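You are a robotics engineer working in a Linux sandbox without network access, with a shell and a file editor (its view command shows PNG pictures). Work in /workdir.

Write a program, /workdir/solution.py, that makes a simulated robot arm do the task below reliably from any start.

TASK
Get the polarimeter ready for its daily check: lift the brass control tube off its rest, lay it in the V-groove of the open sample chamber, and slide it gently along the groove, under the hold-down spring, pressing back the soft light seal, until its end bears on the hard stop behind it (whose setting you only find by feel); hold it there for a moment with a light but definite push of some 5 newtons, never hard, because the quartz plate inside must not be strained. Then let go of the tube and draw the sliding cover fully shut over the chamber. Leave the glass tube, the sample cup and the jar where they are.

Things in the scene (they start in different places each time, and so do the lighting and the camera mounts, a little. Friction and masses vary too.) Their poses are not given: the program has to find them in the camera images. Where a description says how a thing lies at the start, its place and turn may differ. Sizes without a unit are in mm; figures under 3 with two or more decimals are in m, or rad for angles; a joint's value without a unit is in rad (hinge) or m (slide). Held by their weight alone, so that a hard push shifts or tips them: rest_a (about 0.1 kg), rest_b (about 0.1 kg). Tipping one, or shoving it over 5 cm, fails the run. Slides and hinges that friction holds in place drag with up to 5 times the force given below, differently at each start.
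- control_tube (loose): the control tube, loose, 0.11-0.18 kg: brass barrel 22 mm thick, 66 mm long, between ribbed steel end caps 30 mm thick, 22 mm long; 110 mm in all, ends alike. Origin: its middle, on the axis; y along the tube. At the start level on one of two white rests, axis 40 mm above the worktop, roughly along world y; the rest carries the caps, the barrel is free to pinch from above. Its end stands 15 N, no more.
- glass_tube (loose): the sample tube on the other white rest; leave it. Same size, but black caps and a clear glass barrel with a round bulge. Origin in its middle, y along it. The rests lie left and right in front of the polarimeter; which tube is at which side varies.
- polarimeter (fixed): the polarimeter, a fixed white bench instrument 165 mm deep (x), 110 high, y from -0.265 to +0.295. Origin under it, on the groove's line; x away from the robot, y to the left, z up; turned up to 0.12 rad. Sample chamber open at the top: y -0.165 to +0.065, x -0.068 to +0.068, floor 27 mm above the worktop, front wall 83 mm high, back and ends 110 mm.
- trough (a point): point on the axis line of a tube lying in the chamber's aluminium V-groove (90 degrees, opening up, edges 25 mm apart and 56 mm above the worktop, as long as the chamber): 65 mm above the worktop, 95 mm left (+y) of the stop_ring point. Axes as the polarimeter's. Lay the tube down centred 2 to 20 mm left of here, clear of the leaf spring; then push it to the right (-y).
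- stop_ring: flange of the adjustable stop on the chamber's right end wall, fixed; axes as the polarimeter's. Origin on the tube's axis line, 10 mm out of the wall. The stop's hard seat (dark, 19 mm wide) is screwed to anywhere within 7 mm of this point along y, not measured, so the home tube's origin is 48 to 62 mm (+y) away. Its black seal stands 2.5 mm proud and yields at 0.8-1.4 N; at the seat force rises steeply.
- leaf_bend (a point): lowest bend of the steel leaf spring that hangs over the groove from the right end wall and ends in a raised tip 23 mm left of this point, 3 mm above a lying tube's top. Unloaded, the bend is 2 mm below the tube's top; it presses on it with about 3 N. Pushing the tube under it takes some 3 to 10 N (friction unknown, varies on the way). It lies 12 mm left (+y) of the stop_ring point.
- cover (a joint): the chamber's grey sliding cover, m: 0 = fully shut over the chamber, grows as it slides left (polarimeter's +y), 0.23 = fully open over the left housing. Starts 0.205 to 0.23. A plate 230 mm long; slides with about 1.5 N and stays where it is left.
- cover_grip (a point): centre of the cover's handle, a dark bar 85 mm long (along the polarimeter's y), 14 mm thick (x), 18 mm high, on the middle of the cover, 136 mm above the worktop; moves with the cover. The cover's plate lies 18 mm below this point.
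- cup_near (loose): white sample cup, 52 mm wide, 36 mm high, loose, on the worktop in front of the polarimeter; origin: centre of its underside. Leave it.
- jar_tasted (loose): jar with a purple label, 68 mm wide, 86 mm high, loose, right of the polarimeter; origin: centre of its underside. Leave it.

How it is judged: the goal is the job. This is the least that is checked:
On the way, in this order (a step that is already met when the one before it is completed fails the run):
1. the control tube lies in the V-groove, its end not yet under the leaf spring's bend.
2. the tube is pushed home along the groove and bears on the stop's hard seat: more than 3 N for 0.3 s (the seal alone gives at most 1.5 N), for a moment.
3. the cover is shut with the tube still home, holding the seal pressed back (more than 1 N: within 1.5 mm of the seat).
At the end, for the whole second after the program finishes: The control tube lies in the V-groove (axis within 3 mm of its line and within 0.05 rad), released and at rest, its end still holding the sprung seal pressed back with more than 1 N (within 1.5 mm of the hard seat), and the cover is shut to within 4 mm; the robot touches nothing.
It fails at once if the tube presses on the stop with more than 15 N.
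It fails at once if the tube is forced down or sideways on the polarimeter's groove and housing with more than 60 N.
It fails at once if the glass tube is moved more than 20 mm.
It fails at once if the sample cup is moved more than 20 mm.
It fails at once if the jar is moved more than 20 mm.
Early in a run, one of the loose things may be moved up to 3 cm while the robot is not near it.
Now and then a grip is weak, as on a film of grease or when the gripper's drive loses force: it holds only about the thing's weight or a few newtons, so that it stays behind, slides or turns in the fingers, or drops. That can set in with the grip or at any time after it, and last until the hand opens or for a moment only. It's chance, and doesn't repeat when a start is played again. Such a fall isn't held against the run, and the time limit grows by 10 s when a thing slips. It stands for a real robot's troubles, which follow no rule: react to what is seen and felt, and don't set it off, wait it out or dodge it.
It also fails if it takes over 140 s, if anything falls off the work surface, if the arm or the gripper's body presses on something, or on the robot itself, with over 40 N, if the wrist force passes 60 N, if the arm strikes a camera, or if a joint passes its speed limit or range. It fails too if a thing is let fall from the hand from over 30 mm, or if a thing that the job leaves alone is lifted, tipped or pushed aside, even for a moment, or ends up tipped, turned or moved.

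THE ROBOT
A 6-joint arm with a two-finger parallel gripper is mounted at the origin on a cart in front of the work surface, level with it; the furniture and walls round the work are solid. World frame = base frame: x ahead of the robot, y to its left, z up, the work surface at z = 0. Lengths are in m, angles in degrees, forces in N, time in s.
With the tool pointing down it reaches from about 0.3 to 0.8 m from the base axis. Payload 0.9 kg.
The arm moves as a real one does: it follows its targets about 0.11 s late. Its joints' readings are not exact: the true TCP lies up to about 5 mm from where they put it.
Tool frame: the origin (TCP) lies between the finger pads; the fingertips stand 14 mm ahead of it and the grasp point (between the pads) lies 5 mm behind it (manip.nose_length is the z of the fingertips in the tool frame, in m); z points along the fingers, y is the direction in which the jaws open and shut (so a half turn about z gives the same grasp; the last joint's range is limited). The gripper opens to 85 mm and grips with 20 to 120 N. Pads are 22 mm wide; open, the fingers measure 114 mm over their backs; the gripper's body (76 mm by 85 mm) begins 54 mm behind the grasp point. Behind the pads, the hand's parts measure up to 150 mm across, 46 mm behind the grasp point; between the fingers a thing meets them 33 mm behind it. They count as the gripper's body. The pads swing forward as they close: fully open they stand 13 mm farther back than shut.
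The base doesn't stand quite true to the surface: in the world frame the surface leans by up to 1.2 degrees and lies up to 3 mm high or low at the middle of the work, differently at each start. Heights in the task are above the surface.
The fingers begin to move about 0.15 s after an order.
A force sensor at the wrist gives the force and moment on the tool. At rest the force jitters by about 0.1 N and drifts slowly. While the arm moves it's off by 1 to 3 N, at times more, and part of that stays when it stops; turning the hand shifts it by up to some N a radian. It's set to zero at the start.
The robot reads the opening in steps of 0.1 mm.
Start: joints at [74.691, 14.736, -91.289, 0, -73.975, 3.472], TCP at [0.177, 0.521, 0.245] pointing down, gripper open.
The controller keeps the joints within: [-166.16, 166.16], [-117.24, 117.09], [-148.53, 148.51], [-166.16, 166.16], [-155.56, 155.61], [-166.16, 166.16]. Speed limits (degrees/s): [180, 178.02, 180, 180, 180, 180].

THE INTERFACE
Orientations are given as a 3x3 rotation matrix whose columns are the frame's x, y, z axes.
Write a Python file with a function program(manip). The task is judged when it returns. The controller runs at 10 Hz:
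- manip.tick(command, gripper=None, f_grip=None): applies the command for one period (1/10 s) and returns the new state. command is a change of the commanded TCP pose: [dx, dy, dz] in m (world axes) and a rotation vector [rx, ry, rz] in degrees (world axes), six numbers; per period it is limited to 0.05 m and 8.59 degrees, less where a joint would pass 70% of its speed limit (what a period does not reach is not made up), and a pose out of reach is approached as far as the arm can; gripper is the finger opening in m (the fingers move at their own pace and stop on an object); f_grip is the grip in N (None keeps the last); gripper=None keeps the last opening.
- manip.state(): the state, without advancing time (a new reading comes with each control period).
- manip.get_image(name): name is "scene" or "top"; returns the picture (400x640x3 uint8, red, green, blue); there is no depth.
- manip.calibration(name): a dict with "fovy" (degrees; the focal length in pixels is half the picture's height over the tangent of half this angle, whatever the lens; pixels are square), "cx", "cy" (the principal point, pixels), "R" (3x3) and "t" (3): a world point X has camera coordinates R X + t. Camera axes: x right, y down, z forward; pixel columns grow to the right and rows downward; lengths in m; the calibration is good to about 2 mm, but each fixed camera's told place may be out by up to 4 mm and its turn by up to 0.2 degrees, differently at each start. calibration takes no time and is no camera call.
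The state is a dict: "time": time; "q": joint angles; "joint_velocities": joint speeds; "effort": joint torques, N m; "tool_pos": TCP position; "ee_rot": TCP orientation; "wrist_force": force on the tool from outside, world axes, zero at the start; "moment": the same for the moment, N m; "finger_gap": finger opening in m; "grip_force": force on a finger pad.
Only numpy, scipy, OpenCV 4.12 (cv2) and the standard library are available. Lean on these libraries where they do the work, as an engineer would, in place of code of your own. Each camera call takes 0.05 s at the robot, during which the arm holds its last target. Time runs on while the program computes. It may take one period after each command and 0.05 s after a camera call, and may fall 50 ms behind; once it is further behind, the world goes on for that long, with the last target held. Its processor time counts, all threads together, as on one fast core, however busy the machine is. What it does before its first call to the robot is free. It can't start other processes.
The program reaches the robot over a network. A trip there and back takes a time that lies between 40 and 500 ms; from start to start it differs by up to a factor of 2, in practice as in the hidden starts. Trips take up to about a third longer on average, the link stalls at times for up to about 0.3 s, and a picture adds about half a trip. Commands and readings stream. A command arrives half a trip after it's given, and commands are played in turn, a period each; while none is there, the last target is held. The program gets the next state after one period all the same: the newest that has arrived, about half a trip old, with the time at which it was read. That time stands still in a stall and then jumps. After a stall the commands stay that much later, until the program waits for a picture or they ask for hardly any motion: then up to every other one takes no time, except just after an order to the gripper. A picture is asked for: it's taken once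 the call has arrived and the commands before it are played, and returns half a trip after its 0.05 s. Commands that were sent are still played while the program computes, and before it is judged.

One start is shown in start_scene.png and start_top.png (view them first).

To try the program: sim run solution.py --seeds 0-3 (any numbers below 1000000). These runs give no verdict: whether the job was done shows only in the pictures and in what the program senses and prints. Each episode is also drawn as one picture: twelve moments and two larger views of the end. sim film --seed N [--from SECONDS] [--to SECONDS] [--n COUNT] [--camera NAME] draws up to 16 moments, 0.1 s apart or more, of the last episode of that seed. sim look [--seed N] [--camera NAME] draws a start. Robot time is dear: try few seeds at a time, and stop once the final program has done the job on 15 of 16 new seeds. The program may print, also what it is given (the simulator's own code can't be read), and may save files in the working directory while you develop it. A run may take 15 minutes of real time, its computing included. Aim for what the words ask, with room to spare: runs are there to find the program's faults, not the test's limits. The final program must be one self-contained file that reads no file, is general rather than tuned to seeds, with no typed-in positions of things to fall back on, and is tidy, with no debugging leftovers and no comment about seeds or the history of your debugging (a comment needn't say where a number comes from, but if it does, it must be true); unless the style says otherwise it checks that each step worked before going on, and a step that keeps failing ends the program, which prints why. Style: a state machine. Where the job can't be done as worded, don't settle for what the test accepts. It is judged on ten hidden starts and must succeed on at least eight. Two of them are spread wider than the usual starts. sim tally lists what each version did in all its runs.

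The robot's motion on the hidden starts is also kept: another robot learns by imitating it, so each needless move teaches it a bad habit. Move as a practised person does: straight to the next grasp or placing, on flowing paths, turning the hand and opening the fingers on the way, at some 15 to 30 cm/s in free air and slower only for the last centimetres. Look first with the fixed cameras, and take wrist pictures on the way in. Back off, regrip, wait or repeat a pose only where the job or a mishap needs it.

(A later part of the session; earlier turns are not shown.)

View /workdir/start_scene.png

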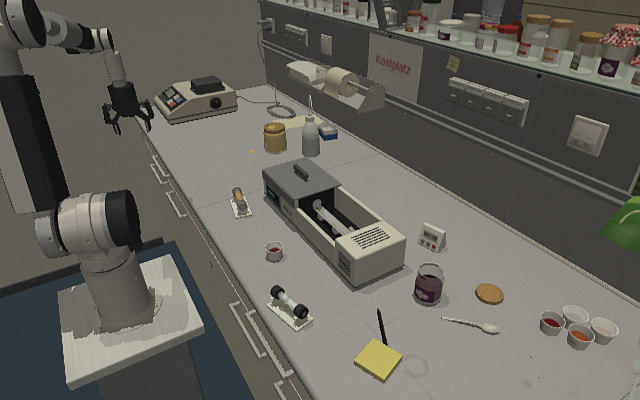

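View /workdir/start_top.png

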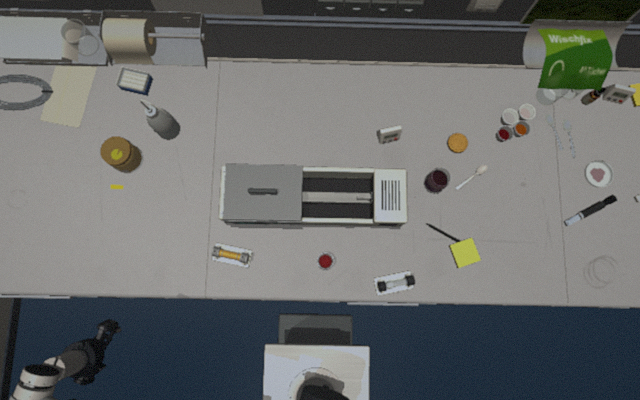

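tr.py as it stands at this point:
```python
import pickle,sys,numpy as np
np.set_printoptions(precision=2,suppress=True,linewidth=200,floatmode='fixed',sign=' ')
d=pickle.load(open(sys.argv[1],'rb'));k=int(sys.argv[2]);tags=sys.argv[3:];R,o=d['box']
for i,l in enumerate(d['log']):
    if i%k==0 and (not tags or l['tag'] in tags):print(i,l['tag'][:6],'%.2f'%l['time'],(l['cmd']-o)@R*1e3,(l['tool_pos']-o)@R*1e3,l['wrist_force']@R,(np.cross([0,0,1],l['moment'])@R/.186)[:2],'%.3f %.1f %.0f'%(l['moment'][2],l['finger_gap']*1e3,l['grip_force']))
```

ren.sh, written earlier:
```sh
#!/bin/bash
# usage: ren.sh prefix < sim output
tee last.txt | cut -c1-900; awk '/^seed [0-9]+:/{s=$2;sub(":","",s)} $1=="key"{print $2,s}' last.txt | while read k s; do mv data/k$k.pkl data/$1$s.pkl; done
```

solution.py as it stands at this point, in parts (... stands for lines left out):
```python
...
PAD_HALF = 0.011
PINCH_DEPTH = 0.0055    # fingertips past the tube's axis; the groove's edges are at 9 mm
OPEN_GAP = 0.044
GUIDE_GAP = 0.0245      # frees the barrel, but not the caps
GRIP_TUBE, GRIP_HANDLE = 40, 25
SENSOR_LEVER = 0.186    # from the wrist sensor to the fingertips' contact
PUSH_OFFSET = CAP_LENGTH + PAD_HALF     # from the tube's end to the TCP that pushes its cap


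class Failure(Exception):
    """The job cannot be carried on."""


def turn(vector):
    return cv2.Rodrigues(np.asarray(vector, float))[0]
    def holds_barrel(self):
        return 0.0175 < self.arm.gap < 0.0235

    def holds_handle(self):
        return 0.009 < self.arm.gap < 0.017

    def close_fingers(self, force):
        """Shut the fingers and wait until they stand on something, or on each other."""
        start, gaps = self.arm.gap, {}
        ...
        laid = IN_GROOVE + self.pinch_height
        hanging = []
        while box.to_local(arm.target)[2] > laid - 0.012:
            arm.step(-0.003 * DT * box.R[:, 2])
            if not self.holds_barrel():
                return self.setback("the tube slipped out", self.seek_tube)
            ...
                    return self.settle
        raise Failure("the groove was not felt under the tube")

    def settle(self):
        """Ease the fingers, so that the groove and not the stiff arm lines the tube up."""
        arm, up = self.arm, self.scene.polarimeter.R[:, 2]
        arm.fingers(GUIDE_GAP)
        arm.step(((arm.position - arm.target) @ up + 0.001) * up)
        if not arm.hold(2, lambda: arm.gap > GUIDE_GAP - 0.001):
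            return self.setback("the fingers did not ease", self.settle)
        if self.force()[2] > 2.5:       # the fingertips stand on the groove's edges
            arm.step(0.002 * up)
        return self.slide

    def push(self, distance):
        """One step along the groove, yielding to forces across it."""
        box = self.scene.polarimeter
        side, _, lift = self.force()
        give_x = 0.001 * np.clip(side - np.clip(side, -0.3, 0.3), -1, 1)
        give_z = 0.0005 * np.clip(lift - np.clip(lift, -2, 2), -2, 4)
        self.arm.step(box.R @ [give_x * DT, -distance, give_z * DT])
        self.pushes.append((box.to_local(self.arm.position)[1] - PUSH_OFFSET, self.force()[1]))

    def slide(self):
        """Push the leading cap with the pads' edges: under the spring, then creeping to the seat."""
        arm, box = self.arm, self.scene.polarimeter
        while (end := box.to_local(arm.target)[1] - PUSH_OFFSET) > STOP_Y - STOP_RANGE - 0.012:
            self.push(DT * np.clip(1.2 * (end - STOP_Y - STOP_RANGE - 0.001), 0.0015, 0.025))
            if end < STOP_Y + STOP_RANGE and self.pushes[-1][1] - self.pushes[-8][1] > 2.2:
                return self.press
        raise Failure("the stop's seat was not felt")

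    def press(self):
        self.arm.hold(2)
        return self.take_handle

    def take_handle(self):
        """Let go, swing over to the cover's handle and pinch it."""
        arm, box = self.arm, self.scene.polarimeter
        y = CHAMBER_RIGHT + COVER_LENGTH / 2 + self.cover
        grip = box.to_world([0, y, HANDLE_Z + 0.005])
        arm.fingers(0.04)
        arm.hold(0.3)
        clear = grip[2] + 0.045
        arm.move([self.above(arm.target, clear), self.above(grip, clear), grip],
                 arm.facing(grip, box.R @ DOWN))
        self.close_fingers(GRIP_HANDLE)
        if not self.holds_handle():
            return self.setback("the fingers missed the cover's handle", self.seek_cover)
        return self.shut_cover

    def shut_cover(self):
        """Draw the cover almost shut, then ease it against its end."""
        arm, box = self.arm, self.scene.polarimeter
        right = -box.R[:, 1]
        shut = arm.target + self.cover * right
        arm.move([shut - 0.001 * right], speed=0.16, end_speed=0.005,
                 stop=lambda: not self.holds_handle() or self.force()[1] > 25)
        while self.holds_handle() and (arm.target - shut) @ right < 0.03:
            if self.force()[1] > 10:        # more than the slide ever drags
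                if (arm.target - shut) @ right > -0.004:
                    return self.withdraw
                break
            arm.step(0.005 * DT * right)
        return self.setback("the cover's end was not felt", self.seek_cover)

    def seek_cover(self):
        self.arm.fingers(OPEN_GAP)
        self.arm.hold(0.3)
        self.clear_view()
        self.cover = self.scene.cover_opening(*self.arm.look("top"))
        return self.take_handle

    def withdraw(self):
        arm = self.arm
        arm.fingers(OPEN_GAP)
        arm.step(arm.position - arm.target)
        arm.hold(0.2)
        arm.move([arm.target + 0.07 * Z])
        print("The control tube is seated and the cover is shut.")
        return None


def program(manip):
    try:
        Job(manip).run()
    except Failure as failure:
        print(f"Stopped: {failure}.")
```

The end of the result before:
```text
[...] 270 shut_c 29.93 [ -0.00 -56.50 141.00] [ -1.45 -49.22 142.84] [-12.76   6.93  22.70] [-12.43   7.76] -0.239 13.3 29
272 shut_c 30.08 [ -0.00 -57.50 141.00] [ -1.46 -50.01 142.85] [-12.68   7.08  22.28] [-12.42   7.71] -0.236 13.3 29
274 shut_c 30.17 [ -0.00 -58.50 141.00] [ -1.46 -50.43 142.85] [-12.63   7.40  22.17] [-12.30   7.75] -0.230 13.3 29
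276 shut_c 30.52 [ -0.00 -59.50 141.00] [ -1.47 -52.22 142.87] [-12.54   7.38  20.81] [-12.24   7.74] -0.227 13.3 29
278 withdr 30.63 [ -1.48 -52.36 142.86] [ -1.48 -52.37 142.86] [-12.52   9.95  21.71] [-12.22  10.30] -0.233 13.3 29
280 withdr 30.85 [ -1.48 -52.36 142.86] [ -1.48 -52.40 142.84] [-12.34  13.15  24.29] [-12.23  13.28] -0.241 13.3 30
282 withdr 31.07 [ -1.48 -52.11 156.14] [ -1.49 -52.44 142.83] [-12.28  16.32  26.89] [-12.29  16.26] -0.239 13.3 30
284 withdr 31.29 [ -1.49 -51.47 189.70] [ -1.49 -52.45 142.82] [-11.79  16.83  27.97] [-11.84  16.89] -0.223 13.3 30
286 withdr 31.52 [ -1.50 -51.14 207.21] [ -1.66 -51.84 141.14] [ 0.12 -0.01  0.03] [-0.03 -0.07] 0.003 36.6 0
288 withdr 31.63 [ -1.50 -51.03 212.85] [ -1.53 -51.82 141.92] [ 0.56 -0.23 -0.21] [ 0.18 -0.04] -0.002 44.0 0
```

```bash
cd /workdir; python3 - <<'E'
import pickle,numpy as np,glob
from scipy.optimize import least_squares
Q=[];W=[]
for f in glob.glob('data/c*.pkl'):
    for l in pickle.load(open(f,'rb'))['log'][::5]:Q.append(np.radians(l['q']));W.append(l['tool_pos']-.288*l['ee_rot'][:,2])
Q=np.array(Q);W=np.array(W);r=W[:,0]*np.cos(Q[:,0])+W[:,1]*np.sin(Q[:,0])
f=lambda p:np.r_[p[0]+p[2]*np.sin(Q[:,1])+p[3]*np.sin(Q[:,1]-Q[:,2]+p[4])-r,p[1]+p[2]*np.cos(Q[:,1])+p[3]*np.cos(Q[:,1]-Q[:,2]+p[4])-W[:,2]]
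s=least_squares(f,[0,.2,.4,.4,0]);p=s.x;print(p,abs(s.fun).max())
for z in(.07,.14,.19):print(z,p[0]+np.sqrt((p[2]+p[3])**2-(z+.288-p[1])**2))
s=open('solution.py').read()
a=s.index('    def settle(self):');b=s.index('def program(manip)')
s=s[:a]+'''    def settle(self):
        """Ease the fingers, so that the groove and not the stiff arm lines the tube up."""
        arm, box = self.arm, self.scene.polarimeter
        forces = []

        def eased():
            forces.append(self.force())
            return arm.gap > GUIDE_GAP - 0.001

        arm.fingers(GUIDE_GAP)
        arm.step(((arm.position - arm.target)[2] + 0.0005) * Z)
        if not arm.hold(2, eased):
            return self.setback("the fingers did not ease", self.settle)
        side, _, lift = max(forces, key=lambda force: force[2])
        on_one_flank = lift > 2 and abs(side) > 0.2 * lift
        fingertips_on_edges = self.force()[2] > 2.5
        arm.step(box.R @ [0.001 * np.sign(side) * on_one_flank, 0, 0.0025 * fingertips_on_edges])
        return self.slide

    def push(self, distance):
        """One step along the groove, giving way if a pad leans on the barrel or bears down."""
        arm, box = self.arm, self.scene.polarimeter
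        side, drag, lift = self.force()
        give_x = 0.001 * np.sign(side) * (abs(side) > 1.2 * drag + 0.5)
        give_z = 0.0002 * np.clip(lift - 2, 0, 5)
        arm.step(box.R @ [give_x * DT, -distance, give_z * DT] if distance else np.zeros(3))
        self.pushes.append((box.to_local(arm.position)[1] - PUSH_OFFSET, *self.force()[1:]))

    def resistance(self):
        """The push beyond what the tube has needed just short of here, at today's downward load."""
        end, drag, lift = np.array(self.pushes).T
        normal = SPRING_LOAD + np.maximum(lift, -4)
        behind = np.flatnonzero(end > end[-1] + 0.0008)[-6:]
        return drag[-1] - np.median(drag[behind] / normal[behind]) * normal[-2:].mean()

    def slide(self):
        """Push the leading cap with the pads' edges: under the spring, then creeping to the seat."""
        arm, box = self.arm, self.scene.polarimeter
        while (end := box.to_local(arm.target)[1] - PUSH_OFFSET) > STOP_Y - STOP_RANGE - 0.012:
            self.push(DT * np.clip(1.2 * (end - STOP_Y - STOP_RANGE - 0.001), 0.0015, 0.025))
            if end < STOP_Y + STOP_RANGE and self.resistance() > 2.2:
                return self.press
        raise Failure("the stop's seat was not felt")

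    def press(self):
        self.arm.hold(2)
        return self.reach_handle

    def reach_handle(self):
        """Let go, and swing over the cover's handle to set the shut fingers down behind it."""
        arm, box = self.arm, self.scene.polarimeter
        spot = box.to_world([0, HOOK_SHUT_Y + self.cover + 0.012, HANDLE_Z + 0.006])
        # Near the end of its reach the hand points outwards.
        tilt = np.clip((np.hypot(*spot[:2]) - 0.75) / 0.25, 0, 0.4)
        clear = spot[2] + 0.042
        arm.fingers(0.036)
        arm.step(0.004 * box.R[:, 1])
        arm.hold(0.2)

        def shut_when_clear():
            if arm.target[2] > spot[2]:
                arm.fingers(0.0, GRIP_LIGHT)

        arm.move([self.above(arm.target, clear), self.above(spot + 0.01 * box.R[:, 1], clear), spot],
                 arm.facing(spot, box.R @ turn(-tilt * Y) @ DOWN), turning=(0.3, 0.8), stop=shut_when_clear)
        return self.shut_cover

    def shut_cover(self):
        """Draw the cover almost shut, then ease it against its end."""
        arm, box = self.arm, self.scene.polarimeter
        right = -box.R[:, 1]

        def opening(point):
            return box.to_local(point)[1] - HOOK_SHUT_Y

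        for _ in range(4):
            arm.step(0.035 * DT * right)
        arm.move([arm.target + (opening(arm.target) - 0.001) * right], speed=0.18, end_speed=0.005,
                 stop=lambda: np.linalg.norm(self.force()) > 25)
        while opening(arm.target) > -0.02 and self.force()[1] < 10:     # the slide drags less
            arm.step(0.005 * DT * right)
        if self.force()[1] >= 10 and abs(opening(arm.position)) < 0.006:
            return self.withdraw
        return self.setback("the cover's end was not felt", self.seek_cover)

    def seek_cover(self):
        self.clear_view()
        self.cover = self.scene.cover_opening(*self.arm.look("top"))
        return self.reach_handle

    def withdraw(self):
        arm = self.arm
        free = arm.position + 0.012 * self.scene.polarimeter.R[:, 1]
        arm.move([free, free + 0.06 * Z])
        print("The control tube is seated and the cover is shut.")
        return None


'''+s[b:]
s=s.replace("GUIDE_GAP = 0.0245 ","GUIDE_GAP = 0.025  ").replace("GRIP_TUBE, GRIP_HANDLE = 40, 25","GRIP_TUBE, GRIP_LIGHT = 40, 20").replace("-0.003 * DT * box","-0.0025 * DT * box")
s=s.replace("\n\n\nclass Failure","\nHOOK_SHUT_Y = CHAMBER_RIGHT + COVER_LENGTH / 2 + 0.0425 + PAD_HALF\nSPRING_LOAD = 7\n\n\nclass Failure")
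s=s.replace('''    def holds_handle(self):
        return 0.009 < self.arm.gap < 0.017

''','')
open('solution.py','w').write(s)
E
cat solution.py wrap.txt > dev.py; sim run dev.py --seeds 2,7,15 | ./ren.sh r; for s in 2 7 15; do echo == $s; python3 tr.py data/r$s.pkl 3 lay settle slide | tail -n +3| cut -c1-140;  python3 tr.py data/r$s.pkl 1 slide | tail -n 8;python3 tr.py data/r$s.pkl 2 press; python3 tr.py data/r$s.pkl 4 shut_cover withdraw; done
```

```text
[-9.98438856e-05  2.64847905e-01  4.09734375e-01  4.62883115e-01
  1.39418240e-04] 0.0002781206310003004
0.07 0.8675313967799078
0.14 0.8571298082362847
0.19 0.8460842182284001
seed 2: ran (36.85 s, 0.07 s of it while the program computed)
  peaks (forces smoothed over 0.04 s; joint_speed as a share of its limit): {'wrist_N': 19.97, 'joint_speed': 0.36}
  printed:
    The control tube is seated and the cover is shut.
    key 68089 survey@0.0 approach@1.2 grasp@6.0 carry@7.8 lay@9.6 settle@11.0 slide@11.9 press@23.7 reach_handle@25.7 shut_cover@28.4 withdraw@32.8 cover 0.2095
seed 7: ran (44.93 s, 0.07 s of it while the program computed)
  peaks (forces smoothed over 0.04 s; joint_speed as a share of its limit): {'wrist_N': 17.91, 'joint_speed': 0.39}
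  printed:
    The control tube is seated and the cover is shut.
    key 49229 survey@0.0 approach@1.3 grasp@6.4 carry@8.2 lay@10.7 settle@12.1 slide@12.9 press@31.3 reach_handle@33.3 shut_cover@36.0 withdraw@40.6 cover 0.20350000000000001
seed 15: ran (30.44 s, 0.07 s of it while the program computed)
  peaks (forces smoothed over 0.04 s; joint_speed as a share of its limit): {'wrist_N': 18.95, 'joint_speed': 0.38}
  printed:
    The control tube is seated and the cover is shut.
    key 97388 survey@0.0 approach@1.0 grasp@4.7 carry@6.3 lay@8.7 settle@9.4 slide@10.3 press@18.2 reach_handle@20.3 shut_cover@23.0 withdraw@26.7 cover 0.2215
seed 2 drawn, picture: /workdir/pics/film_17_2.png
seed 7 drawn, picture: /workdir/pics/film_17_7.png
seed 15 drawn, picture: /workdir/pics/film_17_15.png
3 run
== 2
75 lay 10.43 [  0.00 -50.00  75.75] [  0.27 -50.22  78.38] [-0.03 -0.08 -1.71] [-0.08  0.06] -0.000 20.2 39
78 lay 10.68 [  0.00 -50.00  75.00] [  0.22 -50.00  77.29] [ 0.27  0.15 -1.79] [-0.07  0.08] 0.005 20.2 39
81 lay 10.93 [  0.00 -50.00  74.25] [  0.09 -49.74  76.43] [-0.17 -0.14 -1.20] [-0.26 -0.01] -0.013 20.2 39
84 settle 11.32 [ -0.00 -49.95  76.77] [ -0.04 -49.75  76.04] [-4.09  0.28  7.40] [-3.99  0.22] -0.014 20.2 40
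87 settle 11.62 [ -0.00 -49.95  76.77] [ -0.07 -49.75  75.95] [-5.39  0.45 10.51] [-5.26  0.34] -0.006 20.2 40
90 settle 11.90 [ -1.00 -49.95  76.77] [ -0.08 -49.67  75.80] [ 0.03 -0.15 -0.04] [-0.04 -0.04] -0.002 25.0 0
93 slide 12.18 [ -0.70 -57.45  76.77] [ -0.06 -49.67  75.82] [ 0.19 -0.09  0.13] [-0.01 -0.00] 0.000 25.0 0
96 slide 12.50 [ -0.40 -64.95  76.77] [ -0.42 -49.66  76.97] [ 0.19 -0.41  0.04] [-0.05 -0.04] -0.002 25.0 0
99 slide 12.72 [ -0.20 -72.45  76.77] [ -0.69 -52.09  77.21] [ 0.41 -0.09  0.43] [-0.03  0.03] -0.002 25.0 0
102 slide 13.12 [  0.10 -79.95  76.77] [ -1.41 -64.15  77.43] [ 0.27  0.13  0.06] [-0.03 -0.06] 0.003 25.0 0
105 slide 13.40 [  0.40 -87.45  76.77] [ -0.13 -71.33  78.45] [ 0.19 -0.03 -0.03] [-0.03 -0.04] -0.003 25.0 0
108 slide 13.72 [  0.60 -94.95  76.77] [ -0.03 -78.14  77.38] [-0.21  0.23 -0.09] [-0.35  0.24] -0.005 25.0 0
111 slide 13.98 [   0.60 -101.02   76.77] [  0.01 -84.48  77.19] [-1.29  1.33  0.31] [-1.47  0.98] -0.010 25.0 1
114 slide 14.28 [   0.60 -105.15   76.77] [  0.34 -91.82  77.23] [-2.43  1.51  0.68] [-2.51  1.24] -0.004 25.0 2
117 slide 14.61 [   0.60 -107.97   76.77] [  0.49 -99.30  77.27] [-2.84  1.91  1.38] [-3.03  1.39] 0.012 25.0 2
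120 slide 14.90 [   0.50 -109.89   76.77] [   0.50 -103.68   77.25] [-3.24  2.15  1.38] [-3.44  2.01] 0.003 25.0 2
123 slide 15.19 [   0.50 -111.20   76.77] [   0.40 -106.66   77.15] [-4.07  3.15  0.86] [-4.01  2.69] -0.011 25.0 2
126 slide 15.40 [   0.50 -112.09   76.77] [   0.39 -108.32   77.19] [-3.55  2.83  0.63] [-3.65  2.67] -0.010 25.0 2
129 slide 15.77 [   0.50 -112.70   76.77] [   0.42 -110.23   77.21] [-4.48  3.73  1.29] [-4.61  3.30] -0.010 25.0 3
132 slide 16.06 [   0.50 -113.16   76.77] [   0.38 -111.49   77.18] [-4.35  3.70  0.96] [-4.42  3.35] -0.012 25.0 3
135 slide 16.41 [   0.50 -113.61   76.77] [   0.35 -112.15   77.16] [-4.21  3.65  0.77] [-4.43  3.50] -0.021 25.0 3
138 slide 16.73 [   0.50 -114.06   76.77] [   0.33 -112.63   77.14] [-4.40  3.62  0.64] [-4.47  3.57] -0.022 25.0 3
141 slide 17.01 [   0.50 -114.51   76.77] [   0.31 -113.01   77.13] [-4.22  4.01  0.59] [-4.48  3.94] -0.025 25.0 3
144 slide 17.32 [   0.50 -114.96   76.77] [   0.29 -113.41   77.11] [-4.34  4.65  0.56] [-4.50  4.48] -0.027 25.0 3
147 slide 17.62 [   0.50 -115.41   76.77] [   0.27 -113.86   77.10] [-4.35  4.24  0.59] [-4.55  4.27] -0.032 25.0 3
150 slide 17.91 [   0.50 -115.86   76.77] [   0.21 -114.44   77.05] [-4.58  3.50  0.42] [-4.63  3.47] -0.030 25.0 3
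153 slide 18.12 [   0.50 -116.31   76.77] [   0.19 -114.70   77.03] [-4.50  3.56  0.37] [-4.75  3.49] -0.024 25.0 3
156 slide 18.46 [   0.50 -116.76   76.77] [   0.18 -115.22   77.01] [-4.62  3.72  0.50] [-4.87  3.52] -0.032 25.0 3
159 slide 18.82 [   0.50 -117.21   76.77] [   0.17 -115.72   77.01] [-4.63  3.73  0.41] [-4.89  3.50] -0.036 25.0 3
162 slide 18.97 [   0.50 -117.66   76.77] [   0.16 -115.95   77.01] [-4.52  3.74  0.12] [-4.76  3.35] -0.018 25.0 3
165 slide 19.35 [   0.50 -118.11   76.77] [   0.15 -116.52   77.01] [-4.72  3.62  0.34] [-4.83  3.47] -0.027 25.0 3
168 slide 19.71 [   0.50 -118.56   76.77] [   0.15 -117.17   77.01] [-4.79  3.62  0.45] [-4.90  3.55] -0.023 25.0 3
171 slide 20.02 [   0.50 -119.01   76.77] [   0.15 -117.57   77.01] [-4.72  3.76  0.44] [-4.91  3.53] -0.029 25.0 3
174 slide 20.20 [   0.50 -119.46   76.77] [   0.14 -117.82   77.01] [-4.49  3.70  0.08] [-4.63  3.43] -0.026 25.0 3
177 slide 20.62 [   0.50 -119.91   76.77] [   0.15 -118.35   77.02] [-4.64  3.71  0.21] [-4.82  3.48] -0.033 25.0 3
180 slide 20.88 [   0.50 -120.36   76.77] [   0.14 -118.74   77.02] [-4.55  3.52  0.18] [-4.62  3.49] -0.021 25.0 3
183 slide 21.22 [   0.50 -120.81   76.77] [   0.13 -119.24   77.02] [-4.74  3.86  0.14] [-4.74  3.46] -0.026 25.0 3
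186 slide 21.52 [   0.50 -121.26   76.77] [   0.14 -119.85   77.02] [-4.68  3.71  0.35] [-4.92  3.55] -0.028 25.0 3
189 slide 21.81 [   0.50 -121.71   76.77] [   0.14 -120.14   77.02] [-4.84  4.50  0.46] [-5.05  4.45] -0.036 25.0 3
192 slide 22.03 [   0.50 -122.16   76.77] [   0.14 -120.46   77.02] [-4.64  4.45  0.62] [-4.97  4.49] -0.037 25.0 3
195 slide 22.36 [   0.50 -122.61   76.77] [   0.13 -120.83   77.03] [-4.66  4.59  0.55] [-4.94  4.56] -0.037 25.0 3
198 slide 22.70 [   0.50 -123.06   76.77] [   0.12 -121.43   77.03] [-4.58  4.60  0.53] [-4.79  4.71] -0.037 25.0 3
201 slide 22.99 [   0.50 -123.51   76.77] [   0.12 -121.83   77.03] [-4.67  4.73  0.41] [-4.78  4.81] -0.050 25.0 3
204 slide 23.24 [   0.50 -123.96   76.77] [   0.12 -122.19   77.03] [-4.67  4.82  0.58] [-4.80  4.91] -0.047 25.0 3
207 slide 23.61 [   0.50 -124.41   76.77] [   0.12 -122.53   77.03] [-4.83  6.61  1.04] [-5.07  6.60] -0.063 25.0 4
201 slide 22.99 [   0.50 -123.51   76.77] [   0.12 -121.83   77.03] [-4.67  4.73  0.41] [-4.78  4.81] -0.050 25.0 3
202 slide 23.07 [   0.50 -123.66   76.77] [   0.12 -121.96   77.03] [-4.64  4.81  0.47] [-4.78  4.82] -0.051 25.0 3
203 slide 23.18 [   0.50 -123.81   76.77] [   0.12 -122.10   77.03] [-4.60  4.85  0.60] [-4.81  4.90] -0.042 25.0 3
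204 slide 23.24 [   0.50 -123.96   76.77] [   0.12 -122.19   77.03] [-4.67  4.82  0.58] [-4.80  4.91] -0.047 25.0 3
205 slide 23.34 [   0.50 -124.11   76.77] [   0.12 -122.33   77.03] [-4.60  4.89  0.74] [-4.82  4.94] -0.043 25.0 3
206 slide 23.52 [   0.50 -124.26   76.77] [   0.12 -122.51   77.03] [-4.77  5.95  0.83] [-4.88  6.01] -0.058 25.0 4
207 slide 23.61 [   0.50 -124.41   76.77] [   0.12 -122.53   77.03] [-4.83  6.61  1.04] [-5.07  6.60] -0.063 25.0 4
208 slide 23.71 [   0.50 -124.56   76.77] [   0.12 -122.55   77.02] [-4.82  7.23  0.91] [-4.88  7.29] -0.074 25.0 4
210 press 23.88 [   0.50 -124.56   76.77] [   0.11 -122.57   77.02] [-4.71  7.46  1.07] [-4.81  7.58] -0.074 25.0 4
212 press 24.11 [   0.50 -124.56   76.77] [   0.12 -122.61   77.01] [-4.80  8.58  1.46] [-5.00  8.44] -0.086 25.0 5
214 press 24.32 [   0.50 -124.56   76.77] [   0.12 -122.63   77.02] [-4.76  8.97  1.35] [-4.92  9.04] -0.085 25.0 5
216 press 24.37 [   0.50 -124.56   76.77] [   0.12 -122.63   77.01] [-4.70  9.02  1.35] [-4.93  9.04] -0.093 25.0 5
218 press 24.69 [   0.50 -124.56   76.77] [   0.12 -122.63   77.02] [-4.73  8.99  1.46] [-4.93  9.02] -0.092 25.0 5
220 press 24.91 [   0.50 -124.56   76.77] [   0.12 -122.63   77.02] [-4.78  9.07  1.40] [-4.90  9.02] -0.086 25.0 5
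222 press 25.02 [   0.50 -124.56   76.77] [   0.12 -122.63   77.02] [-4.75  9.01  1.43] [-4.90  8.98] -0.095 25.0 5
224 press 25.24 [   0.50 -124.56   76.77] [   0.12 -122.63   77.02] [-4.69  8.99  1.42] [-4.94  8.97] -0.088 25.0 5
226 press 25.51 [   0.50 -124.56   76.77] [   0.12 -122.63   77.02] [-4.80  8.98  1.44] [-4.91  8.95] -0.088 25.0 5
228 press 25.68 [   0.50 -124.56   76.77] [   0.12 -122.63   77.02] [-4.71  8.93  1.37] [-4.90  8.97] -0.084 25.0 5
256 shut_c 28.52 [   0.00  221.50  142.00] [ -0.08 220.45 182.45] [ 1.08  1.84  0.44] [ 0.05  0.43] 0.004 0.0 0
260 shut_c 28.88 [   0.00  206.85  142.00] [ -0.04 228.14 149.10] [-0.01  0.53 -0.60] [-0.06 -0.08] 0.001 0.0 0
264 shut_c 29.28 [   0.00  147.56  142.00] [ -0.33 216.61 139.69] [-0.24  0.08 -0.35] [ 0.00 -0.10] 0.006 0.0 0
268 shut_c 29.69 [   0.00   78.23  142.00] [ -0.10 194.31 141.56] [-0.14  9.07 -2.56] [ 0.20  7.98] 0.002 0.0 4
272 shut_c 30.08 [   0.00   16.87  142.00] [ -0.61 128.58 141.80] [-1.67  6.89 -2.55] [-2.01  7.94] -0.014 0.0 4
276 shut_c 30.52 [   0.00    4.00  142.00] [ -1.17  51.98 142.08] [-4.81  8.22  1.24] [-4.34  7.78] -0.028 -0.0 4
280 shut_c 30.85 [   0.00    2.00  142.00] [ -1.37  12.67 142.21] [-4.97  6.62  2.86] [-4.89  6.82] -0.041 0.0 4
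284 shut_c 31.29 [ -0.00  -0.00 142.00] [ -1.31   5.37 142.21] [-4.33  7.13  2.80] [-4.33  6.77] -0.035 0.0 4
288 shut_c 31.63 [ -0.00  -2.00 142.00] [ -1.27   3.72 142.20] [-4.32  7.24  2.71] [-4.33  6.77] -0.034 0.0 4
292 shut_c 31.97 [ -0.00  -4.00 142.00] [ -1.28   2.04 142.21] [-4.57  7.42  2.59] [-4.28  6.77] -0.026 0.0 4
296 shut_c 32.48 [ -0.00  -6.00 142.00] [ -1.25  -0.49 142.20] [-4.56  7.29  2.88] [-4.39  6.78] -0.035 0.0 4
300 withdr 32.92 [ -0.21  -4.52 142.04] [ -1.25  -1.28 142.23] [-4.82 12.38  3.10] [-4.67 11.91] -0.033 0.0 6
304 withdr 33.32 [ -1.27  11.44 179.17] [ -1.25  -1.35 142.27] [-5.45 17.82  3.39] [-5.15 17.01] -0.015 0.0 9
308 withdr 33.61 [ -1.28  11.88 202.21] [ -1.24  -1.21 142.28] [-2.93  5.54  1.01] [-2.81  5.30] -0.019 0.0 3
== 7
84 lay 11.37 [ -0.00 -50.00  75.75] [  0.35 -49.89  79.23] [-0.12  0.24 -1.88] [-0.03 -0.03] -0.000 20.3 39
87 lay 11.72 [ -0.00 -50.00  75.00] [  0.22 -49.68  77.29] [ 0.04 -0.29 -1.40] [-0.07 -0.04] 0.006 20.3 39
90 lay 12.01 [ -0.00 -50.00  74.25] [  0.04 -49.69  76.56] [-0.69  0.10 -0.09] [-0.79 -0.19] -0.029 20.3 39
93 settle 12.31 [  0.01 -49.95  76.91] [  0.00 -49.69  76.28] [-3.94  0.19  7.00] [-3.93 -0.19] -0.025 20.3 40
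96 settle 12.49 [  0.01 -49.95  76.91] [ -0.01 -49.69  76.23] [-5.10  0.26  9.53] [-4.94 -0.13] -0.010 20.3 40
99 settle 12.88 [ -0.99 -49.95  76.91] [  0.03 -49.71  76.09] [ 0.08  0.14  0.21] [ 0.05 -0.01] 0.002 25.0 0
102 slide 13.23 [ -0.99 -57.45  76.91] [  0.02 -49.71  76.09] [-0.04  0.13  0.07] [-0.06  0.01] -0.003 25.0 0
105 slide 13.46 [ -0.99 -64.95  76.91] [ -0.24 -49.74  76.34] [ 0.27  0.13 -0.06] [-0.01 -0.01] -0.001 25.0 0
108 slide 13.81 [ -0.99 -72.45  76.91] [ -1.00 -56.16  77.33] [ 0.23 -0.11  0.22] [-0.05 -0.01] -0.002 25.0 0
111 slide 14.10 [ -0.99 -79.95  76.91] [ -1.09 -64.57  77.45] [-0.07  0.18 -0.06] [-0.01 -0.06] -0.002 25.0 0
114 slide 14.39 [ -0.99 -87.45  76.91] [ -1.17 -71.43  77.48] [ 0.01  0.54 -0.09] [-0.01  0.21] -0.008 25.0 0
117 slide 14.68 [ -0.99 -94.95  76.91] [ -1.18 -78.53  77.47] [-0.55  0.96 -0.12] [-0.24  0.72] -0.004 25.0 0
120 slide 15.03 [  -0.99 -101.02   76.91] [ -0.99 -86.94  77.52] [-0.55  0.55 -0.24] [-0.40  0.53] -0.001 25.0 0
123 slide 15.32 [  -0.99 -105.15   76.91] [ -0.97 -92.90  77.62] [ 0.04  0.61  0.22] [-0.33  0.66] -0.007 25.0 0
126 slide 15.62 [  -0.99 -107.97   76.91] [ -0.99 -99.79  77.74] [-0.31  0.48 -0.36] [-0.15  0.64] -0.005 25.0 0
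129 slide 15.90 [  -0.99 -109.89   76.91] [  -1.05 -103.92   77.82] [ 0.10  1.09 -0.14] [ 0.22  0.62] -0.006 25.0 0
132 slide 16.21 [  -0.99 -111.20   76.91] [  -1.14 -106.88   77.85] [ 0.54  1.28 -0.44] [ 0.56  1.23] 0.005 25.0 1
135 slide 16.52 [  -0.99 -112.09   76.91] [  -1.16 -108.97   77.90] [ 0.44  1.97 -0.89] [ 0.24  1.77] 0.002 25.0 1
138 slide 16.83 [  -0.99 -112.70   76.91] [  -0.79 -110.65   77.61] [-1.25  3.38  1.18] [-1.30  3.06] -0.017 25.0 2
141 slide 17.09 [  -0.99 -113.16   76.91] [  -0.70 -111.57   77.52] [-1.22  3.54  1.43] [-1.30  3.34] -0.003 25.0 2
144 slide 17.36 [  -0.99 -113.61   76.91] [  -0.72 -112.17   77.51] [-0.97  3.69  1.57] [-0.94  3.54] -0.009 25.0 2
147 slide 17.71 [  -0.99 -114.06   76.91] [  -0.75 -112.74   77.51] [-0.35  3.74  1.41] [-0.39  3.61] -0.006 25.0 2
150 slide 17.98 [  -0.99 -114.51   76.91] [  -0.77 -113.11   77.51] [-0.09  4.21  1.53] [-0.02  3.99] 0.002 25.0 2
153 slide 18.23 [  -0.99 -114.96   76.91] [  -0.78 -113.48   77.51] [ 0.07  4.55  1.62] [ 0.24  4.29] -0.002 25.0 2
156 slide 18.63 [  -0.99 -115.41   76.91] [  -0.81 -114.30   77.48] [ 0.58  3.78  1.60] [ 0.66  3.66] 0.005 25.0 2
159 slide 18.93 [  -0.99 -115.86   76.91] [  -0.82 -114.55   77.48] [ 0.59  4.11  1.96] [ 0.76  3.78] 0.008 25.0 2
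162 slide 19.18 [  -0.99 -116.31   76.91] [  -0.87 -114.90   77.45] [ 1.24  3.88  1.55] [ 1.22  3.75] 0.006 25.0 2
165 slide 19.53 [  -0.99 -116.76   76.91] [  -0.87 -115.56   77.45] [ 1.03  3.96  1.24] [ 1.17  3.64] 0.011 25.0 2
168 slide 19.79 [  -0.99 -117.21   76.91] [  -0.88 -115.91   77.46] [ 1.13  3.79  1.16] [ 1.32  3.59] 0.007 25.0 2
171 slide 20.11 [  -0.99 -117.66   76.91] [  -0.90 -116.56   77.48] [ 1.32  3.66  0.80] [ 1.48  3.37] 0.009 25.0 2
174 slide 20.40 [  -0.99 -118.11   76.91] [  -0.91 -116.97   77.49] [ 1.55  3.59  0.46] [ 1.64  3.32] 0.009 25.0 2
177 slide 20.61 [  -0.99 -118.56   76.91] [  -0.92 -117.28   77.50] [ 1.78  3.47  0.47] [ 1.85  3.28] 0.014 25.0 2
180 slide 21.02 [  -0.99 -119.01   76.91] [  -0.97 -117.83   77.39] [ 1.04  4.02  1.38] [ 1.10  3.68] 0.008 25.0 2
183 slide 21.27 [  -0.99 -119.46   76.91] [  -0.98 -118.25   77.40] [ 1.21  3.69  1.23] [ 1.36  3.57] 0.012 25.0 2
186 slide 21.58 [  -0.99 -119.91   76.91] [  -0.99 -118.74   77.41] [ 1.48  3.73  1.00] [ 1.60  3.57] 0.013 25.0 2
189 slide 21.93 [  -0.99 -120.36   76.91] [  -0.98 -119.31   77.45] [ 1.15  3.51  0.22] [ 1.26  3.17] 0.003 25.0 2
192 slide 22.20 [  -0.99 -120.81   76.91] [  -0.99 -119.70   77.45] [ 1.40  3.40  0.17] [ 1.46  3.14] 0.013 25.0 2
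195 slide 22.52 [  -0.99 -121.26   76.91] [  -0.96 -120.04   77.45] [ 0.75  3.27  0.43] [ 0.75  3.06] 0.006 25.0 2
198 slide 22.81 [  -0.99 -121.71   76.91] [  -0.93 -120.54   77.41] [ 0.39  3.78  0.94] [ 0.31  3.45] -0.006 25.0 2
201 slide 23.13 [  -0.99 -122.16   76.91] [  -0.94 -121.03   77.43] [ 0.33  3.60  0.79] [ 0.40  3.36] 0.003 25.0 2
204 slide 23.41 [  -0.99 -122.61   76.91] [  -0.95 -121.42   77.44] [ 0.45  3.42  0.23] [ 0.42  3.24] 0.008 25.0 2
207 slide 23.72 [  -0.99 -123.06   76.91] [  -0.94 -121.90   77.47] [ 0.30  3.18 -0.23] [ 0.39  3.07] -0.001 25.0 2
210 slide 24.01 [  -0.99 -123.51   76.91] [  -0.92 -122.37   77.41] [-0.13  3.68  0.76] [ 0.02  3.42] -0.009 25.0 2
213 slide 24.23 [  -0.99 -123.96   76.91] [  -0.93 -122.72   77.43] [ 0.09  3.55  0.62] [ 0.10  3.36] 0.001 25.0 2
216 slide 24.62 [  -0.99 -124.41   76.91] [  -0.95 -123.27   77.44] [ 0.27  3.46  0.28] [ 0.41  3.29] -0.001 25.0 2
219 slide 24.93 [  -0.99 -124.86   76.91] [  -0.96 -123.73   77.45] [ 0.76  3.33  0.30] [ 0.73  3.27] -0.001 25.0 2
222 slide 25.18 [  -0.99 -125.31   76.91] [  -0.95 -124.18   77.49] [ 0.14  3.00 -0.40] [ 0.35  2.89] 0.001 25.0 1
225 slide 25.45 [  -0.99 -125.76   76.91] [  -0.91 -124.46   77.43] [-0.34  3.51  0.99] [-0.38  3.32] -0.008 25.0 2
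228 slide 25.82 [  -0.99 -126.21   76.91] [  -0.93 -125.07   77.44] [-0.07  3.38  0.60] [ 0.01  3.26] -0.004 25.0 2
231 slide 26.13 [  -0.99 -126.66   76.91] [  -0.95 -125.51   77.45] [ 0.32  3.23  0.36] [ 0.32  3.18] 0.006 25.0 2
234 slide 26.41 [  -0.99 -127.11   76.91] [  -0.93 -126.12   77.49] [-0.24  3.08 -0.35] [ 0.01  2.87] -0.009 25.0 1
237 slide 26.72 [  -0.99 -127.56   76.91] [  -0.89 -126.42   77.42] [-0.95  3.49  1.09] [-0.87  3.40] -0.003 25.0 2
240 slide 26.98 [  -0.99 -128.01   76.91] [  -0.92 -126.78   77.43] [-0.32  3.40  0.58] [-0.23  3.34] -0.001 25.0 2
243 slide 27.27 [  -0.99 -128.46   76.91] [  -0.94 -127.27   77.44] [ 0.22  3.41  0.44] [ 0.13  3.25] -0.002 25.0 2
246 slide 27.60 [  -0.99 -128.91   76.91] [  -0.92 -127.71   77.49] [-0.33  3.04 -0.29] [-0.28  2.92] -0.007 25.0 1
249 slide 27.86 [  -0.99 -129.36   76.91] [  -0.91 -128.18   77.45] [-0.52  3.16  0.50] [-0.59  3.09] -0.003 25.0 2
252 slide 28.20 [  -0.99 -129.81   76.91] [  -0.92 -128.64   77.45] [-0.54  3.23  0.49] [-0.45  3.23] -0.007 25.0 2
255 slide 28.53 [  -0.99 -130.26   76.91] [  -0.94 -129.14   77.45] [-0.15  3.19  0.42] [-0.01  3.19] -0.001 25.0 2
258 slide 28.82 [  -0.99 -130.71   76.91] [  -0.96 -129.57   77.47] [ 0.27  3.36  0.15] [ 0.25  3.18] -0.007 25.0 2
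261 slide 29.12 [  -0.99 -131.16   76.91] [  -0.94 -130.09   77.51] [-0.05  3.19 -0.58] [ 0.01  3.10] -0.002 25.0 2
264 slide 29.43 [  -0.99 -131.61   76.91] [  -0.88 -130.18   77.42] [-1.24  4.37  1.38] [-1.29  3.99] -0.020 25.0 2
267 slide 29.73 [  -0.99 -132.06   76.91] [  -0.89 -130.64   77.43] [-0.91  4.47  1.03] [-0.91  4.32] -0.011 25.0 2
270 slide 30.01 [  -0.99 -132.51   76.91] [  -0.92 -131.13   77.43] [-0.41  4.66  0.89] [-0.50  4.40] -0.000 25.0 2
273 slide 30.29 [  -0.99 -132.96   76.91] [  -0.91 -131.59   77.47] [-0.98  4.51  0.26] [-0.73  4.38] 0.001 25.0 2
276 slide 30.58 [  -0.99 -133.41   76.91] [  -0.90 -131.98   77.43] [-0.91  4.92  1.12] [-0.93  4.66] -0.015 25.0 2
279 slide 30.92 [  -0.99 -133.86   76.91] [  -0.92 -132.48   77.44] [-0.48  4.94  0.80] [-0.43  4.75] -0.006 25.0 2
282 slide 31.20 [  -0.99 -134.31   76.91] [  -0.93 -132.69   77.44] [-0.48  6.40  0.84] [-0.29  6.19] -0.005 25.0 3
276 slide 30.58 [  -0.99 -133.41   76.91] [  -0.90 -131.98   77.43] [-0.91  4.92  1.12] [-0.93  4.66] -0.015 25.0 2
277 slide 30.73 [  -0.99 -133.56   76.91] [  -0.91 -132.19   77.44] [-0.97  5.08  1.15] [-0.72  4.72] -0.006 25.0 2
278 slide 30.82 [  -0.99 -133.71   76.91] [  -0.92 -132.35   77.44] [-0.77  5.00  1.05] [-0.58  4.78] -0.006 25.0 2
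279 slide 30.92 [  -0.99 -133.86   76.91] [  -0.92 -132.48   77.44] [-0.48  4.94  0.80] [-0.43  4.75] -0.006 25.0 2
280 slide 31.02 [  -0.99 -134.01   76.91] [  -0.93 -132.63   77.44] [-0.38  4.96  0.71] [-0.33  4.77] -0.004 25.0 2
281 slide 31.10 [  -0.99 -134.16   76.91] [  -0.93 -132.68   77.44] [-0.36  5.91  0.73] [-0.25  5.68] -0.004 25.0 3
282 slide 31.20 [  -0.99 -134.31   76.91] [  -0.93 -132.69   77.44] [-0.48  6.40  0.84] [-0.29  6.19] -0.005 25.0 3
283 slide 31.33 [  -0.99 -134.46   76.91] [  -0.94 -132.72   77.44] [-0.39  7.12  0.91] [-0.27  6.85] -0.006 25.0 3
284 press 31.43 [  -0.99 -134.46   76.91] [  -0.94 -132.74   77.44] [-0.46  7.68  0.88] [-0.29  7.46] -0.003 25.0 4
286 press 31.62 [  -0.99 -134.46   76.91] [  -0.94 -132.77   77.44] [-0.46  8.65  0.89] [-0.30  8.48] -0.008 25.0 4
288 press 31.81 [  -0.99 -134.46   76.91] [  -0.95 -132.81   77.44] [-0.44  9.72  0.98] [-0.32  9.54] -0.014 25.0 5
290 press 31.99 [  -0.99 -134.46   76.91] [  -0.92 -132.81   77.46] [-1.12  9.84  0.53] [-0.94  9.59] -0.014 25.0 5
292 press 32.08 [  -0.99 -134.46   76.91] [  -0.92 -132.81   77.46] [-1.04  9.83  0.57] [-0.91  9.63] -0.018 25.0 5
294 press 32.43 [  -0.99 -134.46   76.91] [  -0.92 -132.81   77.46] [-1.10  9.83  0.53] [-0.93  9.62] -0.014 25.0 5
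296 press 32.63 [  -0.99 -134.46   76.91] [  -0.92 -132.81   77.46] [-1.08  9.72  0.59] [-0.93  9.61] -0.013 25.0 5
298 press 32.80 [  -0.99 -134.46   76.91] [  -0.92 -132.81   77.46] [-1.03  9.73  0.61] [-0.93  9.59] -0.008 25.0 5
300 press 32.99 [  -0.99 -134.46   76.91] [  -0.92 -132.81   77.46] [-1.00  9.81  0.59] [-0.94  9.63] -0.012 25.0 5
302 press 33.23 [  -0.99 -134.46   76.91] [  -0.92 -132.81   77.46] [-1.05  9.78  0.58] [-0.96  9.56] -0.009 25.0 5
332 shut_c 36.15 [   0.00  212.00  142.00] [ -1.08 222.16 175.74] [-0.46 -0.06  0.74] [-0.21  0.27] 0.004 0.0 0
336 shut_c 36.63 [   0.00  192.44  142.00] [   0.07  219.64  143.66] [-0.50 -0.08 -0.20] [-0.01  0.02] -0.000 0.0 0
340 shut_c 37.03 [   0.00  126.46  142.00] [   0.08  205.61  141.31] [ 0.17 -0.25  0.28] [-0.04 -0.14] 0.007 0.0 0
344 shut_c 37.43 [   0.00   58.62  142.00] [   0.01  174.09  142.07] [ 0.57  8.60 -2.56] [ 0.83  8.03] 0.015 0.0 4
348 shut_c 37.82 [   0.00    9.89  142.00] [ -0.30 108.50 142.03] [-0.29  9.05 -1.52] [-0.59  7.89] 0.015 0.0 4
352 shut_c 38.21 [   0.00    3.50  142.00] [ -0.61  42.34 142.00] [-1.70  9.19 -0.86] [-1.64  7.82] 0.004 -0.0 4
356 shut_c 38.60 [   0.00    1.50  142.00] [ -0.74   8.94 141.99] [-1.68  7.30 -0.68] [-2.05  7.02] -0.002 -0.0 4
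360 shut_c 38.98 [  0.00  -0.50 142.00] [ -0.77   5.40 141.98] [-2.06  7.33 -0.57] [-2.04  6.97] -0.007 -0.0 4
364 shut_c 39.42 [  0.00  -2.50 142.00] [ -0.77   3.21 141.99] [-2.07  7.26 -0.36] [-2.04  6.93] -0.007 -0.0 4
368 shut_c 39.82 [  0.00  -4.50 142.00] [ -0.78   1.19 141.99] [-2.17  7.09 -0.33] [-2.10  6.97] -0.012 -0.0 4
372 shut_c 40.22 [  0.00  -6.50 142.00] [ -0.79  -0.81 141.98] [-2.08  7.41 -0.26] [-2.05  6.96] -0.005 -0.0 4
376 shut_c 40.61 [  0.00  -8.50 142.00] [ -0.79  -1.38 142.01] [-2.28 11.15 -0.52] [-2.16 10.65] 0.005 -0.0 5
380 withdr 41.02 [ -0.68  10.71 162.75] [ -0.80  -1.43 142.05] [-2.06 15.79 -0.33] [-2.17 15.16] 0.014 -0.0 8
384 withdr 41.40 [ -0.50  11.63 199.97] [ -0.81  -1.34 142.07] [-0.03  6.29 -2.58] [ 0.08  6.03] 0.017 0.0 3
== 15
69 lay 9.18 [ -0.00 -50.00  75.75] [  0.57 -49.51  82.36] [ 0.10  0.11 -1.35] [-0.07 -0.03] 0.000 20.2 40
72 settle 9.63 [  0.00 -49.89  80.35] [  0.37 -49.59  79.84] [-6.27  0.25 13.55] [-5.82  0.84] 0.068 20.2 41
75 settle 9.93 [  0.00 -49.89  80.35] [  0.40 -49.59  79.77] [-7.75  0.47 17.70] [-7.22  1.03] 0.075 20.2 42
78 settle 10.27 [ -1.00 -49.89  80.35] [  0.29 -49.59  79.56] [-1.14  0.11  0.09] [-0.96 -0.07] 0.008 25.0 0
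81 slide 10.52 [ -0.70 -57.39  80.35] [ -0.16 -49.60  79.57] [-0.88  0.04  0.04] [-0.68 -0.03] 0.004 25.0 0
84 slide 10.82 [ -0.40 -64.89  80.35] [ -0.75 -51.18  80.85] [-1.36  0.75  0.22] [-1.49  0.75] 0.003 25.0 1
87 slide 11.17 [ -0.40 -72.39  80.35] [ -1.07 -60.90  81.08] [-1.59  1.08  0.38] [-1.31  0.59] 0.008 25.0 1
90 slide 11.47 [ -0.40 -79.89  80.35] [ -1.28 -67.08  81.41] [-1.72  0.81  0.16] [-1.92  0.83] 0.006 25.0 1
93 slide 11.74 [ -0.40 -87.39  80.35] [ -0.72 -74.01  81.31] [-3.16  1.42  1.06] [-3.06  1.47] 0.000 25.0 1
96 slide 12.07 [ -0.40 -94.89  80.35] [ -0.48 -80.73  80.84] [-3.78  2.41  0.71] [-3.29  2.17] -0.030 25.0 2
99 slide 12.36 [  -0.40 -100.97   80.35] [ -0.42 -88.20  80.87] [-3.47  2.64  0.98] [-3.38  2.39] -0.040 25.0 2
102 slide 12.66 [  -0.40 -105.12   80.35] [ -0.47 -95.59  80.84] [-3.63  2.87  0.85] [-3.83  2.71] -0.031 25.0 2
105 slide 12.95 [  -0.40 -107.95   80.35] [  -0.65 -101.14   80.76] [-4.24  3.02  0.84] [-4.55  3.25] -0.044 25.0 2
108 slide 13.26 [  -0.40 -109.88   80.35] [  -0.81 -105.11   80.66] [-4.58  3.00  1.00] [-4.81  3.28] -0.039 25.0 2
111 slide 13.51 [  -0.40 -111.19   80.35] [  -0.88 -107.40   80.62] [-4.91  3.68  0.43] [-4.89  3.42] -0.055 25.0 2
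114 slide 13.80 [  -0.40 -112.09   80.35] [  -0.92 -109.27   80.60] [-5.01  2.77  0.95] [-4.97  2.93] -0.049 25.0 2
117 slide 14.16 [  -0.40 -112.70   80.35] [  -0.99 -111.04   80.59] [-5.11  4.35  0.62] [-5.15  4.21] -0.048 25.0 3
120 slide 14.46 [  -0.40 -113.15   80.35] [  -1.09 -111.87   80.51] [-5.49  3.85  0.59] [-5.44  3.66] -0.049 25.0 3
123 slide 14.76 [  -0.50 -113.60   80.35] [  -1.12 -112.32   80.50] [-5.47  3.95  0.72] [-5.44  4.18] -0.050 25.0 3
126 slide 15.06 [  -0.50 -114.05   80.35] [  -1.15 -112.77   80.48] [-5.27  3.86  0.75] [-5.48  3.77] -0.049 25.0 3
129 slide 15.32 [  -0.60 -114.50   80.35] [  -1.19 -113.17   80.49] [-5.08  3.45  0.53] [-5.15  3.44] -0.039 25.0 3
132 slide 15.65 [  -0.60 -114.95   80.35] [  -1.23 -113.56   80.50] [-4.96  2.87  0.22] [-4.92  2.82] -0.042 25.0 2
135 slide 15.94 [  -0.60 -115.40   80.35] [  -1.30 -114.17   80.51] [-4.49  3.64 -0.04] [-4.64  3.65] -0.048 25.0 3
138 slide 16.25 [  -0.60 -115.85   80.35] [  -1.34 -114.52   80.52] [-4.28  4.04 -0.65] [-4.40  3.81] -0.054 25.0 3
141 slide 16.55 [  -0.60 -116.30   80.35] [  -1.39 -114.95   80.52] [-4.03  3.87 -0.90] [-3.99  3.73] -0.034 25.0 4
144 slide 16.84 [  -0.60 -116.75   80.35] [  -1.38 -115.28   80.43] [-5.31  4.57  0.52] [-5.33  4.40] -0.040 25.0 5
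147 slide 17.14 [  -0.60 -117.20   80.35] [  -1.40 -115.70   80.41] [-5.11  4.78  0.48] [-5.39  4.52] -0.046 25.0 5
150 slide 17.45 [  -0.60 -117.65   80.35] [  -1.42 -116.10   80.40] [-5.41  4.71  0.40] [-5.42  4.62] -0.040 25.0 5
153 slide 17.73 [  -0.60 -118.10   80.35] [  -1.43 -116.51   80.39] [-5.33  4.95  0.30] [-5.42  4.76] -0.045 25.0 5
156 slide 18.01 [  -0.60 -118.55   80.35] [  -1.47 -116.75   80.35] [-5.39  6.04  0.42] [-5.44  5.80] -0.058 25.0 6
151 slide 17.55 [  -0.60 -117.80   80.35] [  -1.42 -116.24   80.40] [-5.24  4.78  0.26] [-5.40  4.66] -0.045 25.0 5
152 slide 17.63 [  -0.60 -117.95   80.35] [  -1.43 -116.36   80.40] [-5.35  4.88  0.49] [-5.35  4.71] -0.039 25.0 5
153 slide 17.73 [  -0.60 -118.10   80.35] [  -1.43 -116.51   80.39] [-5.33  4.95  0.30] [-5.42  4.76] -0.045 25.0 5
154 slide 17.85 [  -0.60 -118.25   80.35] [  -1.44 -116.67   80.39] [-5.40  5.10  0.30] [-5.40  5.00] -0.051 25.0 5
155 slide 17.91 [  -0.60 -118.40   80.35] [  -1.45 -116.71   80.37] [-5.28  5.67  0.27] [-5.39  5.52] -0.055 25.0 5
156 slide 18.01 [  -0.60 -118.55   80.35] [  -1.47 -116.75   80.35] [-5.39  6.04  0.42] [-5.44  5.80] -0.058 25.0 6
157 slide 18.14 [  -0.60 -118.70   80.35] [  -1.50 -116.79   80.32] [-5.36  6.60  0.21] [-5.43  6.57] -0.065 25.0 6
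158 slide 18.23 [  -0.60 -118.85   80.35] [  -1.52 -116.82   80.30] [-5.37  6.94  0.23] [-5.52  6.77] -0.059 25.0 6
160 press 18.43 [  -0.60 -118.85   80.35] [  -1.56 -116.89   80.25] [-5.30  8.26  0.02] [-5.51  8.07] -0.075 25.0 7
162 press 18.63 [  -0.60 -118.85   80.35] [  -1.59 -116.93   80.23] [-5.50  9.10  0.27] [-5.58  8.87] -0.074 25.0 7
164 press 18.80 [  -0.60 -118.85   80.35] [  -1.60 -116.95   80.21] [-5.51  9.50  0.21] [-5.58  9.19] -0.075 25.0 7
166 press 18.98 [  -0.60 -118.85   80.35] [  -1.60 -116.95   80.22] [-5.50  9.33  0.28] [-5.66  9.21] -0.080 25.0 7
168 press 19.20 [  -0.60 -118.85   80.35] [  -1.60 -116.95   80.22] [-5.55  9.44  0.26] [-5.62  9.23] -0.076 25.0 7
170 press 19.37 [  -0.60 -118.85   80.35] [  -1.60 -116.95   80.22] [-5.58  9.43  0.33] [-5.63  9.17] -0.075 25.0 7
172 press 19.64 [  -0.60 -118.85   80.35] [  -1.60 -116.95   80.22] [-5.55  9.41  0.25] [-5.62  9.15] -0.083 25.0 7
174 press 19.87 [  -0.60 -118.85   80.35] [  -1.60 -116.95   80.22] [-5.56  9.36  0.29] [-5.65  9.14] -0.085 25.0 7
176 press 20.07 [  -0.60 -118.85   80.35] [  -1.60 -116.96   80.22] [-5.56  9.39  0.18] [-5.62  9.14] -0.080 25.0 7
178 press 20.26 [  -0.60 -118.85   80.35] [  -1.60 -116.95   80.22] [-5.54  9.37  0.32] [-5.63  9.08] -0.078 25.0 7
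208 shut_c 23.25 [   0.00  226.50  142.00] [   0.21  242.08  154.46] [-0.73  0.36 -1.06] [-0.06 -0.01] 0.006 0.0 0
212 shut_c 23.57 [   0.00  195.13  142.00] [ -0.00 234.96 141.94] [ 0.08  0.41  0.41] [-0.05 -0.04] 0.007 0.0 0
216 shut_c 24.04 [   0.00  127.07  142.00] [ -0.17 220.16 141.11] [ 0.17  7.78 -4.18] [ 0.38  7.18] 0.002 -0.0 4
220 shut_c 24.44 [   0.00   59.00  142.00] [ -0.58 166.74 141.45] [-1.30  8.34 -3.21] [-1.55  7.66] -0.006 -0.0 4
224 shut_c 24.86 [   0.00    9.98  142.00] [ -1.08  95.72 141.89] [-3.37  8.22  1.80] [-4.15  7.53] -0.034 -0.0 4
228 shut_c 25.19 [   0.00    3.50  142.00] [ -1.12  39.40 142.16] [-4.65  7.94  3.48] [-4.61  7.26] -0.028 0.0 4
232 shut_c 25.67 [   0.00    1.50  142.00] [ -0.95   6.43 142.23] [-4.17  6.96  3.29] [-3.92  6.38] -0.023 0.0 3
236 shut_c 26.06 [  0.00  -0.50 142.00] [ -0.85   4.37 142.17] [-3.98  7.14  3.91] [-3.60  6.37] -0.021 0.0 3
240 shut_c 26.43 [  0.00  -2.50 142.00] [ -0.78   2.50 142.16] [-3.24  7.07  2.97] [-3.12  6.43] -0.024 0.0 3
244 withdr 26.85 [ -0.13  -1.02 142.03] [ -0.78   1.99 142.19] [-3.57 12.33  3.02] [-3.59 11.48] -0.027 0.0 6
248 withdr 27.26 [ -0.75  14.88 179.18] [ -0.78   1.92 142.23] [-3.80 17.64  3.79] [-3.70 16.60] -0.019 0.0 9
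252 withdr 27.63 [ -0.73  15.42 202.16] [ -1.96   7.83 145.26] [-0.44  0.06 -0.87] [-0.06  0.01] 0.009 0.0 0
```

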